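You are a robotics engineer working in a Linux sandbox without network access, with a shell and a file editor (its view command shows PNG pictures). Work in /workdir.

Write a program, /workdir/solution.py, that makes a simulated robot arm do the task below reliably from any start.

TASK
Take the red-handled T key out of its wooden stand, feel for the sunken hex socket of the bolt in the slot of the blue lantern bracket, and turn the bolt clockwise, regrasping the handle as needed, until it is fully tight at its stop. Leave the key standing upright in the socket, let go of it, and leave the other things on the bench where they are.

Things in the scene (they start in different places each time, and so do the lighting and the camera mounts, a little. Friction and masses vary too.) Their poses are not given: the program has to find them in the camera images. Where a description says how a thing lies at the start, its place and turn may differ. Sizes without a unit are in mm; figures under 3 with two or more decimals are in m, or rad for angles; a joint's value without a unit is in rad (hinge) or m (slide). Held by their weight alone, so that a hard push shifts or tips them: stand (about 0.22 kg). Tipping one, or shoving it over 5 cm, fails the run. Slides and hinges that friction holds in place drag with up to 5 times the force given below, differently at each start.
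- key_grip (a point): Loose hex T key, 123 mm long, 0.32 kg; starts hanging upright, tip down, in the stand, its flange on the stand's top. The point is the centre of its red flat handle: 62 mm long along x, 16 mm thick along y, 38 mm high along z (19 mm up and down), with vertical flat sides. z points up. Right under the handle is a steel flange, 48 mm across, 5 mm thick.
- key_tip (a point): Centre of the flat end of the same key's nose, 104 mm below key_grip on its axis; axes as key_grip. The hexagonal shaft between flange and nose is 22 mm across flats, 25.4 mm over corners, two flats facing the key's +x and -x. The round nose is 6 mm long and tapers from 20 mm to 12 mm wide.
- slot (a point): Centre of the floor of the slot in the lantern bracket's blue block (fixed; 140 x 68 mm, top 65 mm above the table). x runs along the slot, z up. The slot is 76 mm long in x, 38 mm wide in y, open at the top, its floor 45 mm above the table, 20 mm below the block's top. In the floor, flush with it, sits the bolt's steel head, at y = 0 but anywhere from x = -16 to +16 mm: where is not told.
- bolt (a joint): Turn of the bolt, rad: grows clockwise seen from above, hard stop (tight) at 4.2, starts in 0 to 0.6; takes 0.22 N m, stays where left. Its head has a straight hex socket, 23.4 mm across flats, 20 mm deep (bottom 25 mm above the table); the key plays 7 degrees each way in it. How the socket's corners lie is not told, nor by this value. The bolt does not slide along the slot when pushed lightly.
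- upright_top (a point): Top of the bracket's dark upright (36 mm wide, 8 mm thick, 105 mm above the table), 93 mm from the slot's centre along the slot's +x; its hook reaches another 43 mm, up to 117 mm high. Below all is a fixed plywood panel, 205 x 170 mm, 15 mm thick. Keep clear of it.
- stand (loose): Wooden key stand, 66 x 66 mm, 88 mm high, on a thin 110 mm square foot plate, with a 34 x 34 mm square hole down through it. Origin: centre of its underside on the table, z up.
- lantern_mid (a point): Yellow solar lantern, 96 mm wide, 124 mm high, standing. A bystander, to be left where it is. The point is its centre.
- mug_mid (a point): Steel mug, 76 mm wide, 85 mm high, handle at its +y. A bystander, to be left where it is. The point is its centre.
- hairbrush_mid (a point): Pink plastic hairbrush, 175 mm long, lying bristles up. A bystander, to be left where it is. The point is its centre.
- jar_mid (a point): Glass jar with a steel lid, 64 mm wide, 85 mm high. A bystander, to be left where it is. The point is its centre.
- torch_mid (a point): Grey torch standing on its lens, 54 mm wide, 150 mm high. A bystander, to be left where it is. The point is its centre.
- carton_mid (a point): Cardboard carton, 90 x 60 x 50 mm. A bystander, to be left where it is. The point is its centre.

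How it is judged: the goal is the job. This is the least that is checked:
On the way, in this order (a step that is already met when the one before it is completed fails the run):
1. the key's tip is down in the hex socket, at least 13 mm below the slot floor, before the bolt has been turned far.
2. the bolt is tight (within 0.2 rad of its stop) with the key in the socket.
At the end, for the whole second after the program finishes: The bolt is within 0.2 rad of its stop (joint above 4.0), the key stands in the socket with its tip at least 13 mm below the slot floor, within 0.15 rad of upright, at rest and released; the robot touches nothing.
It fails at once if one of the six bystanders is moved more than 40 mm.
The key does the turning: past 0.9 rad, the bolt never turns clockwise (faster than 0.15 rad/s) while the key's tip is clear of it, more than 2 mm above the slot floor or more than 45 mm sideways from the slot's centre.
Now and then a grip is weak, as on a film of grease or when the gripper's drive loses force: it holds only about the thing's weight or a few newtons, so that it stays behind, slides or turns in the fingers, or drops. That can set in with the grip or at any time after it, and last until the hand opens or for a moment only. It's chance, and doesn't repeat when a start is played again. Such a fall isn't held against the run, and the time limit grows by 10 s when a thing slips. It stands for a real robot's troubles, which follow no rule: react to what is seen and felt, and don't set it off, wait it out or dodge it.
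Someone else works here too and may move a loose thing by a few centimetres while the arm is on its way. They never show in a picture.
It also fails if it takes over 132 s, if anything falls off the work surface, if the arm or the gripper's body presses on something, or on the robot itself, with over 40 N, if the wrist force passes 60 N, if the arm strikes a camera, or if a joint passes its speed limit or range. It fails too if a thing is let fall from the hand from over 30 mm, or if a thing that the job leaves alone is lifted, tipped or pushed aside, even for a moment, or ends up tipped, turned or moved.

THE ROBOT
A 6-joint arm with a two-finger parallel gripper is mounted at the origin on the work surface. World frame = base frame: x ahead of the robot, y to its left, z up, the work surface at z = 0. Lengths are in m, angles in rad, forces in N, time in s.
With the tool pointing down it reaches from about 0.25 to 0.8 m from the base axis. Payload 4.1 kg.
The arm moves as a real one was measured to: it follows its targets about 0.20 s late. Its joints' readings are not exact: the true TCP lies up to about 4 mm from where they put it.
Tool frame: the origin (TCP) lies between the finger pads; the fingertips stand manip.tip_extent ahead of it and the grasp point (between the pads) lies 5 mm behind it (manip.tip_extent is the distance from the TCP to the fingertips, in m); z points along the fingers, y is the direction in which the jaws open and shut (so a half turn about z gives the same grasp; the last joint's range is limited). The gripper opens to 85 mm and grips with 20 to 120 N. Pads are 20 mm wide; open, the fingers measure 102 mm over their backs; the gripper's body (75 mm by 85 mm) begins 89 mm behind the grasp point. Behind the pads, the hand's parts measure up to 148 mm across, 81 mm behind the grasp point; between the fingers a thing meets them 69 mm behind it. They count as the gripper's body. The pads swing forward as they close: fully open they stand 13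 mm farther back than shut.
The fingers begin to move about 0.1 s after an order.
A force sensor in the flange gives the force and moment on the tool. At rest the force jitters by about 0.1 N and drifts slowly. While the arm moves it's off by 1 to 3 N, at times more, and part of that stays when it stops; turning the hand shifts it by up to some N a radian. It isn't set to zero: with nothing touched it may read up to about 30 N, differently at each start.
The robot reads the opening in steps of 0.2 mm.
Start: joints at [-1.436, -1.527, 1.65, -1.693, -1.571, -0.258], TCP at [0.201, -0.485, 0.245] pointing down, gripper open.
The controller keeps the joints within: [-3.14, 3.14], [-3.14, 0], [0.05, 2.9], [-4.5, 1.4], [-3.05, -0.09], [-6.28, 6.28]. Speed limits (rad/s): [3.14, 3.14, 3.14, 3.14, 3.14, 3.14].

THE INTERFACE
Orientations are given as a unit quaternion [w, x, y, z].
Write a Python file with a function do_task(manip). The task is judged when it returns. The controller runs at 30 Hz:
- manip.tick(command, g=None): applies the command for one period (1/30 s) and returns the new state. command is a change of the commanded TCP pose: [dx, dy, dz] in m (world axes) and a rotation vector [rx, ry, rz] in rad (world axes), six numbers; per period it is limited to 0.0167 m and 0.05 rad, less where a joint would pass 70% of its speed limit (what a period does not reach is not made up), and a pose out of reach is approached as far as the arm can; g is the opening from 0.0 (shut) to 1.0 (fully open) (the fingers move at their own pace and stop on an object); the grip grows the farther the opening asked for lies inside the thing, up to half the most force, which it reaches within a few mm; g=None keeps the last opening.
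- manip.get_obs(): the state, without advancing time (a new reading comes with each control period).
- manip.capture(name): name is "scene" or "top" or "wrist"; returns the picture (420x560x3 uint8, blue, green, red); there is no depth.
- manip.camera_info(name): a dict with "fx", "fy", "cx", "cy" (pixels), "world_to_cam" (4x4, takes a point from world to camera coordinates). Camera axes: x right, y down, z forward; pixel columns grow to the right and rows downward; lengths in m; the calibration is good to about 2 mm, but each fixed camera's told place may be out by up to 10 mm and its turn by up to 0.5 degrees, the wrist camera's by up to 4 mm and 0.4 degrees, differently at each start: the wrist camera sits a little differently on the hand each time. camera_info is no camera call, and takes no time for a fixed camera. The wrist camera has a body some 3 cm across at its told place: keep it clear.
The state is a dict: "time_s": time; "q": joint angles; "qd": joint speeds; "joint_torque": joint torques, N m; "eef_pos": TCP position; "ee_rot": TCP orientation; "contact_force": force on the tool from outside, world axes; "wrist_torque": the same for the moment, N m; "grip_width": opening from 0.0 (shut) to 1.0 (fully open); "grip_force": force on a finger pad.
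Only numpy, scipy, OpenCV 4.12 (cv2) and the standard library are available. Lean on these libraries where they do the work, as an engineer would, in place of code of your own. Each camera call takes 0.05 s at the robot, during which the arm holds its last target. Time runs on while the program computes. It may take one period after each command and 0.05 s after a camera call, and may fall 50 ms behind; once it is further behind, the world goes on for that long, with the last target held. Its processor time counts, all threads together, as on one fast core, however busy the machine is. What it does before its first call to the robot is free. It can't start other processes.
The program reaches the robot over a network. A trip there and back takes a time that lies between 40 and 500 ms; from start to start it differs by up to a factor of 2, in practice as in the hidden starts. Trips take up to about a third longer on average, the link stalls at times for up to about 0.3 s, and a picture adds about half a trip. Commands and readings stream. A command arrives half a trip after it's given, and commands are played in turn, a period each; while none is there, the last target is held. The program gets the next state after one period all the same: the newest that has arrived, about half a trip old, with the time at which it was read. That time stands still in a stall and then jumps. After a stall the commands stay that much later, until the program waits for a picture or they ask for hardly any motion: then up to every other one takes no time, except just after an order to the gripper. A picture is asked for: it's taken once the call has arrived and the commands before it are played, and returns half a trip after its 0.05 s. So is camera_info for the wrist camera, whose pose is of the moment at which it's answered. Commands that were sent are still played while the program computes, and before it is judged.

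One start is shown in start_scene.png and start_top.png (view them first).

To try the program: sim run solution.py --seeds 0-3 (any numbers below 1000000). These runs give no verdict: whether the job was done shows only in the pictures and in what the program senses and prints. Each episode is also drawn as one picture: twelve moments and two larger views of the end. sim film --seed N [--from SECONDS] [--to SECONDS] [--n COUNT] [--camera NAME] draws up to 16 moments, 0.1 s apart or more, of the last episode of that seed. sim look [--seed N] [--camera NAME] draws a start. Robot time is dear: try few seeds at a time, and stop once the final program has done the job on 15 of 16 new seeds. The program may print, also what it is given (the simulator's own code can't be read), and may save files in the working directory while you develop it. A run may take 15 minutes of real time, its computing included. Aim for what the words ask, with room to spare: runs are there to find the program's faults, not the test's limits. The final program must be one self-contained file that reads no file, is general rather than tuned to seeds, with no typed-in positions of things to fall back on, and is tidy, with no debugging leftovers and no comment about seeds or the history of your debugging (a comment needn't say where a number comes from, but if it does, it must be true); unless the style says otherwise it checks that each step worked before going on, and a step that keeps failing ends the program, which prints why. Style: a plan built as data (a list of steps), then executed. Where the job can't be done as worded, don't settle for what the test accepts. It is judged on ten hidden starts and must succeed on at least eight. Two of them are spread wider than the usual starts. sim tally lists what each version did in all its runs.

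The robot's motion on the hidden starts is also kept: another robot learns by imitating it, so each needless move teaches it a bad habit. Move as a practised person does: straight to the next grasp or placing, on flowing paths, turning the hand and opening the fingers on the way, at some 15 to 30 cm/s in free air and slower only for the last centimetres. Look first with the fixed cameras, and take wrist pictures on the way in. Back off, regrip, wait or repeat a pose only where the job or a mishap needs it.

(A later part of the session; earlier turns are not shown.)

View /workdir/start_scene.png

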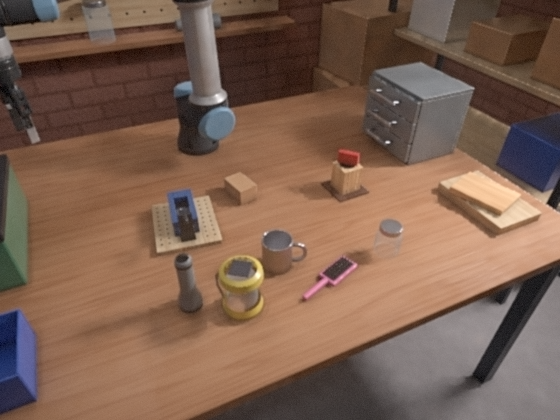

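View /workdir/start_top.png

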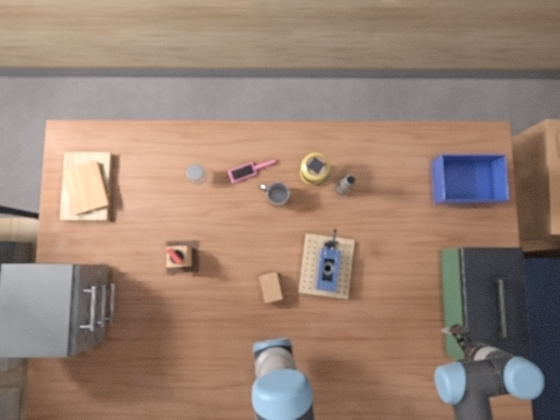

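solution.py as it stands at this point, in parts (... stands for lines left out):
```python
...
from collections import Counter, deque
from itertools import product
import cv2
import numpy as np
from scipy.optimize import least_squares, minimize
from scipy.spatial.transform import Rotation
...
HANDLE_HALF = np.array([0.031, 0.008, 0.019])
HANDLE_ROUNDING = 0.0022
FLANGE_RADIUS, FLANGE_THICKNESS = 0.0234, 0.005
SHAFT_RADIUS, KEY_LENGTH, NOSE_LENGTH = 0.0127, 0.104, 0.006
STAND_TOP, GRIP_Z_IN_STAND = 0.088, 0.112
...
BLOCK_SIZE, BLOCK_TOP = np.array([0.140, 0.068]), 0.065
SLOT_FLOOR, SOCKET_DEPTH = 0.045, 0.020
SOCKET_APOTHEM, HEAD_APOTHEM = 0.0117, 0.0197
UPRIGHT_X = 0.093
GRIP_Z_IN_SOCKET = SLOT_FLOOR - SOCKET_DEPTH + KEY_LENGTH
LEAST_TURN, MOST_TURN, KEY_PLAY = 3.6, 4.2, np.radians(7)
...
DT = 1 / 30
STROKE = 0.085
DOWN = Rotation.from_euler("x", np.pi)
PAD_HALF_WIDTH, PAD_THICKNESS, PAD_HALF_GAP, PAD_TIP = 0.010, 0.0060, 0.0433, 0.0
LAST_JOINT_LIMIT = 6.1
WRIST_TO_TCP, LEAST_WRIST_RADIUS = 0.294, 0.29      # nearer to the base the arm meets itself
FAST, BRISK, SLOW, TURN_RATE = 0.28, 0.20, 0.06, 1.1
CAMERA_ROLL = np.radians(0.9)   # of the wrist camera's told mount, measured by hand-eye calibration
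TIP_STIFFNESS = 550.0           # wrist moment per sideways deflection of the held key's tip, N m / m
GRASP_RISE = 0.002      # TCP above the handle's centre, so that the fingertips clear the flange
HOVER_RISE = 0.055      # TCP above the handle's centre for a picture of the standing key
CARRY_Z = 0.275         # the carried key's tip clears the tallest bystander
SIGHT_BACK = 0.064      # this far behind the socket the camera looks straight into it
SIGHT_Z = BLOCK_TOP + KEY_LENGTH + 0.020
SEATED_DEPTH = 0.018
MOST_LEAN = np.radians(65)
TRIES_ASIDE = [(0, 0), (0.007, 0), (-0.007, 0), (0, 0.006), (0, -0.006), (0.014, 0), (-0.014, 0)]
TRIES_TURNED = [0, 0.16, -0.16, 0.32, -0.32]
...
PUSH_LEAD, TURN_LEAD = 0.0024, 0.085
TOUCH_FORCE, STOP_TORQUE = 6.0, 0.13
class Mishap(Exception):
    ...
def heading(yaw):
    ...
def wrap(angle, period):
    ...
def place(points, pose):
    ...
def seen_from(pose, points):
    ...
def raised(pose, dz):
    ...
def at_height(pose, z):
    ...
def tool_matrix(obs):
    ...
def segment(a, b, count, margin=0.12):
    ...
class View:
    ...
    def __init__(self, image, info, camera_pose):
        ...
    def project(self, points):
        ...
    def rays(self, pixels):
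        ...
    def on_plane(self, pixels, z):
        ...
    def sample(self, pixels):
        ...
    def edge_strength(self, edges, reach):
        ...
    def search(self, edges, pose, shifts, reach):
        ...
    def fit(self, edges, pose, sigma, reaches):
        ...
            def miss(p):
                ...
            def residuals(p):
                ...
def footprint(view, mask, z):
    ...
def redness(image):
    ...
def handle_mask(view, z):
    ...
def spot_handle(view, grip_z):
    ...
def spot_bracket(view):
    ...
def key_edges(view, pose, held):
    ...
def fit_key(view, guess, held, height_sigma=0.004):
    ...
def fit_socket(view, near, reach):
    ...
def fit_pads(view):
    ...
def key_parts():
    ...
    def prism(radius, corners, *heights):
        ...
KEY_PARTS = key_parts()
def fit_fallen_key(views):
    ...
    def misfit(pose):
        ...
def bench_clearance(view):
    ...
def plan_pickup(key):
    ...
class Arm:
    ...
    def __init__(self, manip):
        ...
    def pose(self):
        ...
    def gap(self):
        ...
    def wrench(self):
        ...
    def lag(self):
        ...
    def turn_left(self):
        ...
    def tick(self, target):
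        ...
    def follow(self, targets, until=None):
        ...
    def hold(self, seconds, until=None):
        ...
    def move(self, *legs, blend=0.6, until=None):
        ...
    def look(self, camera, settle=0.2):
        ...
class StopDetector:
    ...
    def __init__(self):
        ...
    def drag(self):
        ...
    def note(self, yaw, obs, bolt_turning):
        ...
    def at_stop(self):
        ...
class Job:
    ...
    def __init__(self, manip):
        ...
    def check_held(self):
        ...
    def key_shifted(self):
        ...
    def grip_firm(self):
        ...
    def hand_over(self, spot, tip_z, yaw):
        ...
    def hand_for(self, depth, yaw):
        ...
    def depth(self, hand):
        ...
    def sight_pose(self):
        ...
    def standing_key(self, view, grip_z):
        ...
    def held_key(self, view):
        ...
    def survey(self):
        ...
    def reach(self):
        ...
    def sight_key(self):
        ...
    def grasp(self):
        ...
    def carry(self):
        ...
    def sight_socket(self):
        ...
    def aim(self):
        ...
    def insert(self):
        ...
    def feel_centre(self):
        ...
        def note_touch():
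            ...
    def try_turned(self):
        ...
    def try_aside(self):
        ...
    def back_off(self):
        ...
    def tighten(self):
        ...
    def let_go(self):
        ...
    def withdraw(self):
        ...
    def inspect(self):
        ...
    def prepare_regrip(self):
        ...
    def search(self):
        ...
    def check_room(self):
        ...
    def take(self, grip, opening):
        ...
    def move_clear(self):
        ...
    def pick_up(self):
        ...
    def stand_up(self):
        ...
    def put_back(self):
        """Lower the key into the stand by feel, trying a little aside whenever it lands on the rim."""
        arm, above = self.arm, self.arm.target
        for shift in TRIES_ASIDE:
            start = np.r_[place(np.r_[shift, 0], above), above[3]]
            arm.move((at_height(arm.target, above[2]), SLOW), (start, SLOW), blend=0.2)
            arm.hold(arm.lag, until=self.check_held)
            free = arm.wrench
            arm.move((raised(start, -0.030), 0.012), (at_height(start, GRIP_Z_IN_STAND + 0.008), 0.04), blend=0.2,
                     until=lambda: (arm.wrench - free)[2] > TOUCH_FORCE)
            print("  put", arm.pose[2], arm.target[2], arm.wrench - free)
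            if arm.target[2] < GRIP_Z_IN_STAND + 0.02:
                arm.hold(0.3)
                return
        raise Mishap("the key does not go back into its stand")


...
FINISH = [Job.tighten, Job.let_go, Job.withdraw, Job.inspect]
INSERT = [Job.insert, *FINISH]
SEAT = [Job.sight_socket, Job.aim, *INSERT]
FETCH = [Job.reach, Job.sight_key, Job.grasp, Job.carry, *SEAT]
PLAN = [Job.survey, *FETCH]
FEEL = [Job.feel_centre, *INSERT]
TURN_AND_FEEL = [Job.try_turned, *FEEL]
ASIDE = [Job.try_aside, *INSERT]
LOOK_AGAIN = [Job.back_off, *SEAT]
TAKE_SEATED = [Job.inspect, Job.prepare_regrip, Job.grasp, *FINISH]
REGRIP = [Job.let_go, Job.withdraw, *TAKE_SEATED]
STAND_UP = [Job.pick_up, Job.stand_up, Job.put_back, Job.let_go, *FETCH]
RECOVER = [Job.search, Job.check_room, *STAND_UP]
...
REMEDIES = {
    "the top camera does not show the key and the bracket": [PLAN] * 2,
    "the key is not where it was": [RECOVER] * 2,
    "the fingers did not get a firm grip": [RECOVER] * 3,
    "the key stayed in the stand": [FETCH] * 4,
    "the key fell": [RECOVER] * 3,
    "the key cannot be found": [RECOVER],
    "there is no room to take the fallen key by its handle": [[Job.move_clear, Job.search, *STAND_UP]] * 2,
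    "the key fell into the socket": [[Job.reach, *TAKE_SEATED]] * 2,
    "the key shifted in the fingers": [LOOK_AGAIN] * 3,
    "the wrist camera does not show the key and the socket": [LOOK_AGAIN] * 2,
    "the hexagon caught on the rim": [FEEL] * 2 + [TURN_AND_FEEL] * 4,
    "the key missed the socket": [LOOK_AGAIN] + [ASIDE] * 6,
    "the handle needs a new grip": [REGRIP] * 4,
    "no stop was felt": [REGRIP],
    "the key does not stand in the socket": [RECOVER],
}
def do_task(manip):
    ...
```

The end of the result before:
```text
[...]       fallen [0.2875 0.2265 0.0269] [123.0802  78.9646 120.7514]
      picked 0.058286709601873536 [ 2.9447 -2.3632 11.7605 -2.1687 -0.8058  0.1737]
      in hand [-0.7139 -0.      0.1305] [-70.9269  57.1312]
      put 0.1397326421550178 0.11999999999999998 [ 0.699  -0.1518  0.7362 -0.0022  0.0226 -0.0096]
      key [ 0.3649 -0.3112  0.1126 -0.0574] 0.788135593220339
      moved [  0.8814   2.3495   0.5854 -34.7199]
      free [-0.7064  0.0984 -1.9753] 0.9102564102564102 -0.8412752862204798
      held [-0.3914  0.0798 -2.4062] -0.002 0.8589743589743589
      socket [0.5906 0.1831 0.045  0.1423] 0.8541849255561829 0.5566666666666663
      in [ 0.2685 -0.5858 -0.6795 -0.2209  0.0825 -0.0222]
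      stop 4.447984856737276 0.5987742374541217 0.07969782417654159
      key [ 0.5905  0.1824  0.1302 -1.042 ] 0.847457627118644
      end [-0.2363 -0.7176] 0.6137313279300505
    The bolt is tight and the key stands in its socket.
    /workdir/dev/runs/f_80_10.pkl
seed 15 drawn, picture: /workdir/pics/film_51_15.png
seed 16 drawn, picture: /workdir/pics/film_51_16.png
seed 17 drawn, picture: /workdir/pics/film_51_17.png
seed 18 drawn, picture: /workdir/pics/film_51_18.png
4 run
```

```bash
cd /workdir && sim film --seed 17 --from 50 --to 56.3 --n 12
```

View /workdir/pics/film_51_17.png

```text
picture: /workdir/pics/part_2_17.png
```

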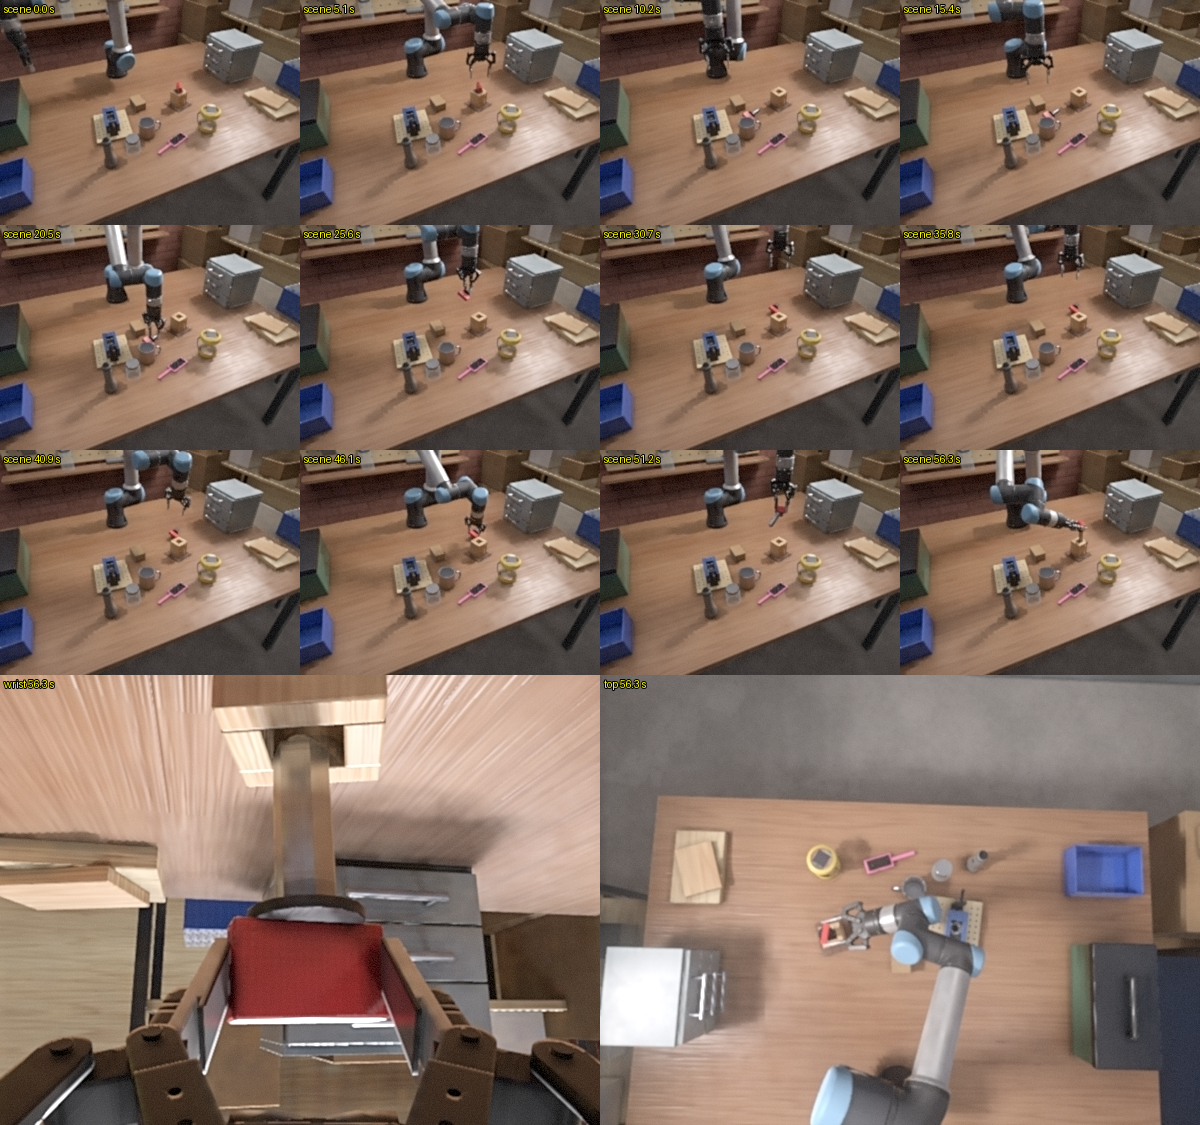

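```bash
cd /workdir && python3 - <<'E'
s=open('solution.py').read()
a='''            arm.move((raised(start, -0.030), 0.012), (at_height(start, GRIP_Z_IN_STAND + 0.008), 0.04), blend=0.2,
                     until=lambda: (arm.wrench - free)[2] > TOUCH_FORCE)'''
b='''            arm.move((raised(start, -0.022), PUSH_LEAD / arm.lag), (at_height(start, GRIP_Z_IN_STAND + 0.008), 0.04),
                     blend=0.2, until=lambda: (arm.wrench - free)[2] > TOUCH_FORCE)'''
assert a in s
open('solution.py','w').write(s.replace(a,b))
E
cat dev/plot.py; python3 dev/plot.py f_32_65 f_83_90 f_80_10
```

View /workdir/dev/a.png

```text
import pickle,sys,numpy as np,cv2
from scipy.spatial.transform import Rotation as R
np.set_printoptions(precision=3,suppress=True,linewidth=200)
rows=[]
for n in sys.argv[1:]:
    d=pickle.load(open(n if '/' in n else 'dev/runs/%s.pkl'%n,'rb'));M=dict(d['marks'][::-1])
    if 'tighten' not in M: continue
    L=d['log'][M['tighten']:]
    q=np.array([o['q'][5] for _,_,o in L]);q-=q[0];mz=np.array([o['wrist_torque'][2] for _,_,o in L]);jt=np.array([o['joint_torque'][5] for _,_,o in L]);gf=np.array([o['grip_force'] for _,_,o in L])
    m=(q>.5)&(q<3.4);A=np.c_[np.ones(len(q)),np.cos(q),np.sin(q)]
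    if m.sum()>10:
        c=np.linalg.lstsq(A[m],mz[m],rcond=None)[0];print(n,c,(mz-A@c)[m].std())
    else: c=np.zeros(3)
    im=np.full((300,900,3),255,np.uint8)
    for y in np.arange(-.5,2,.5):cv2.line(im,(0,int(230-y*110)),(900,int(230-y*110)),(200,200,200))
    for x in range(5):cv2.line(im,(x*180,0),(x*180,300),(200,200,200))
    for v,col in((mz-mz[0],(0,0,255)),(jt,(255,0,0)),((gf-60)/5,(0,160,0)),(mz-A@c,(0,0,0))):
        cv2.polylines(im,[np.c_[q*180,230-v*110].astype(np.int32)],False,col,1,cv2.LINE_AA)
    cv2.putText(im,n,(5,15),0,.5,(0,0,0));rows.append(im)
if len(rows)%2:rows.append(rows[0]*0)
cv2.imwrite('dev/a.png',np.vstack([np.hstack(rows[i:i+2]) for i in range(0,len(rows),2)]))
f_32_65 [ 1.081 -0.123 -0.179] 0.011213585047293993
f_83_90 [ 1.063  0.077 -0.212] 0.00863292775618047
f_80_10 [ 0.705  0.5   -0.216] 0.007346320160681127
```

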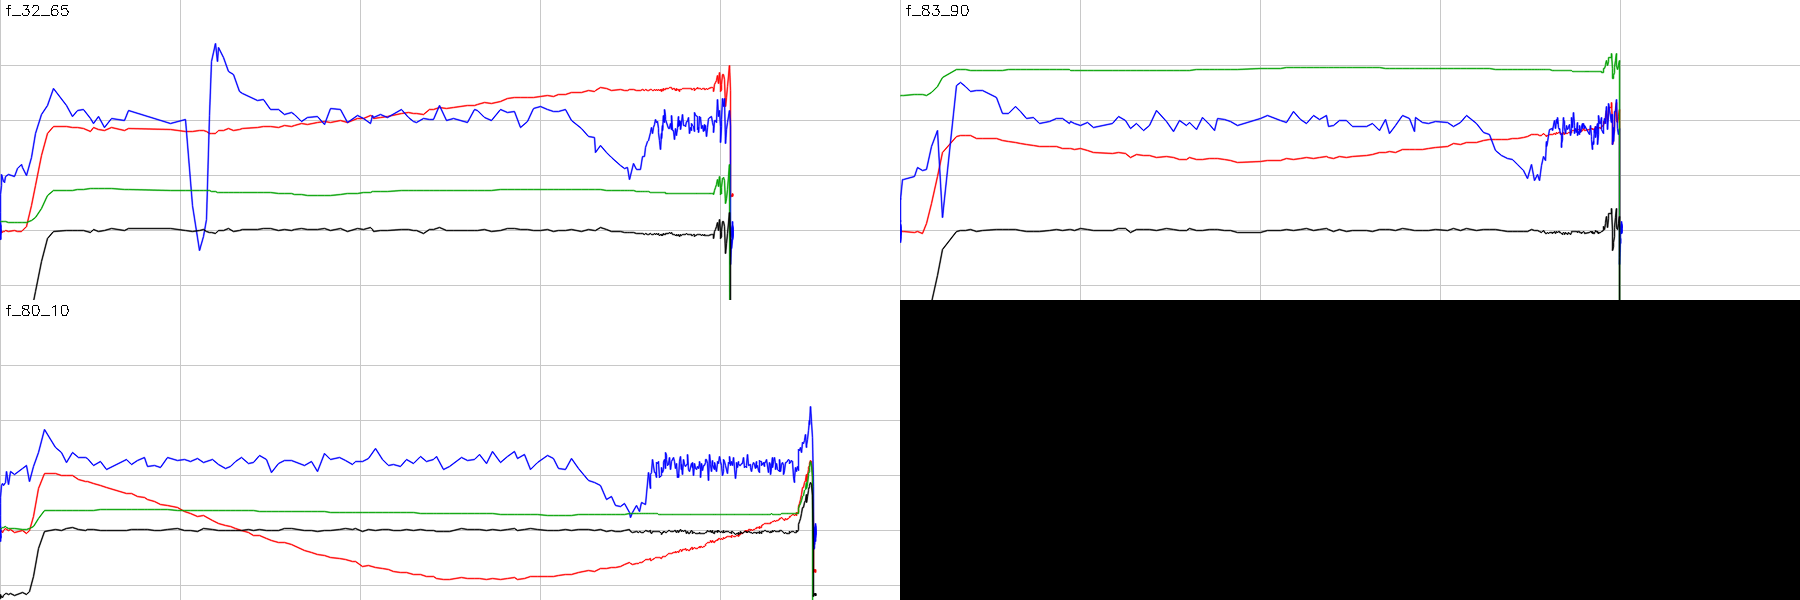

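```bash
cd /workdir && cat > dev/endplot.py <<'E'
import pickle,sys,numpy as np,cv2,glob
rows=[]
for n in sys.argv[1:]:
    d=pickle.load(open(n if '/' in n else 'dev/runs/%s.pkl'%n,'rb'));M=dict(d['marks'])
    if 'tighten' not in M: continue
    L=d['log'][M['tighten']:M['let_go']+12]
    q=np.array([o['q'][5] for _,_,o in L]);q-=q[0];mz=np.array([o['wrist_torque'][2] for _,_,o in L]);jt=np.array([o['joint_torque'][5] for _,_,o in L]);gf=np.array([o['grip_force'] for _,_,o in L])
    fz=np.array([o['contact_force'][2] for _,_,o in L])
    m=(q>.5)&(q<3.4);A=np.c_[np.ones(len(q)),np.cos(q),np.sin(q)]
    if m.sum()<10: continue
    c=np.linalg.lstsq(A[m],mz[m],rcond=None)[0];r=mz-A@c;drag=np.median(jt[m])
    im=np.full((200,450,3),255,np.uint8);N=60
    for y in np.arange(-.2,.5,.1):cv2.line(im,(0,int(140-y*300)),(450,int(140-y*300)),(200,200,200) if abs(y)>.01 else (0,0,0))
    cv2.line(im,(48*7,0),(48*7,200),(200,200,200))
    for v,col in((jt-drag,(255,180,180)),((gf-np.median(gf[-60:-40]))/5,(0,160,0)),((fz-np.median(fz[-60:-40]))/20,(0,160,255)),((q-q[-30])*2,(0,0,255)),(r,(0,0,0))):
        cv2.polylines(im,[np.c_[np.arange(N)*7,140-v[-N:]*300].astype(np.int32)],False,col,1,cv2.LINE_AA)
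    cv2.putText(im,n.split('/')[-1]+' drag %.2f'%drag,(5,15),0,.5,(0,0,0));rows.append((drag,im))
rows=[r[1] for r in sorted(rows,key=lambda r:-r[0])]
while len(rows)%4:rows.append(rows[0]*0)
cv2.imwrite('dev/a.png',np.vstack([np.hstack(rows[i:i+4]) for i in range(0,len(rows),4)]))
E
python3 dev/endplot.py dev/runs/d_*.pkl dev/runs/e_*.pkl dev/runs/f_32_65.pkl dev/runs/f_83_90.pkl dev/runs/f_80_10.pkl
```

View /workdir/dev/a.png

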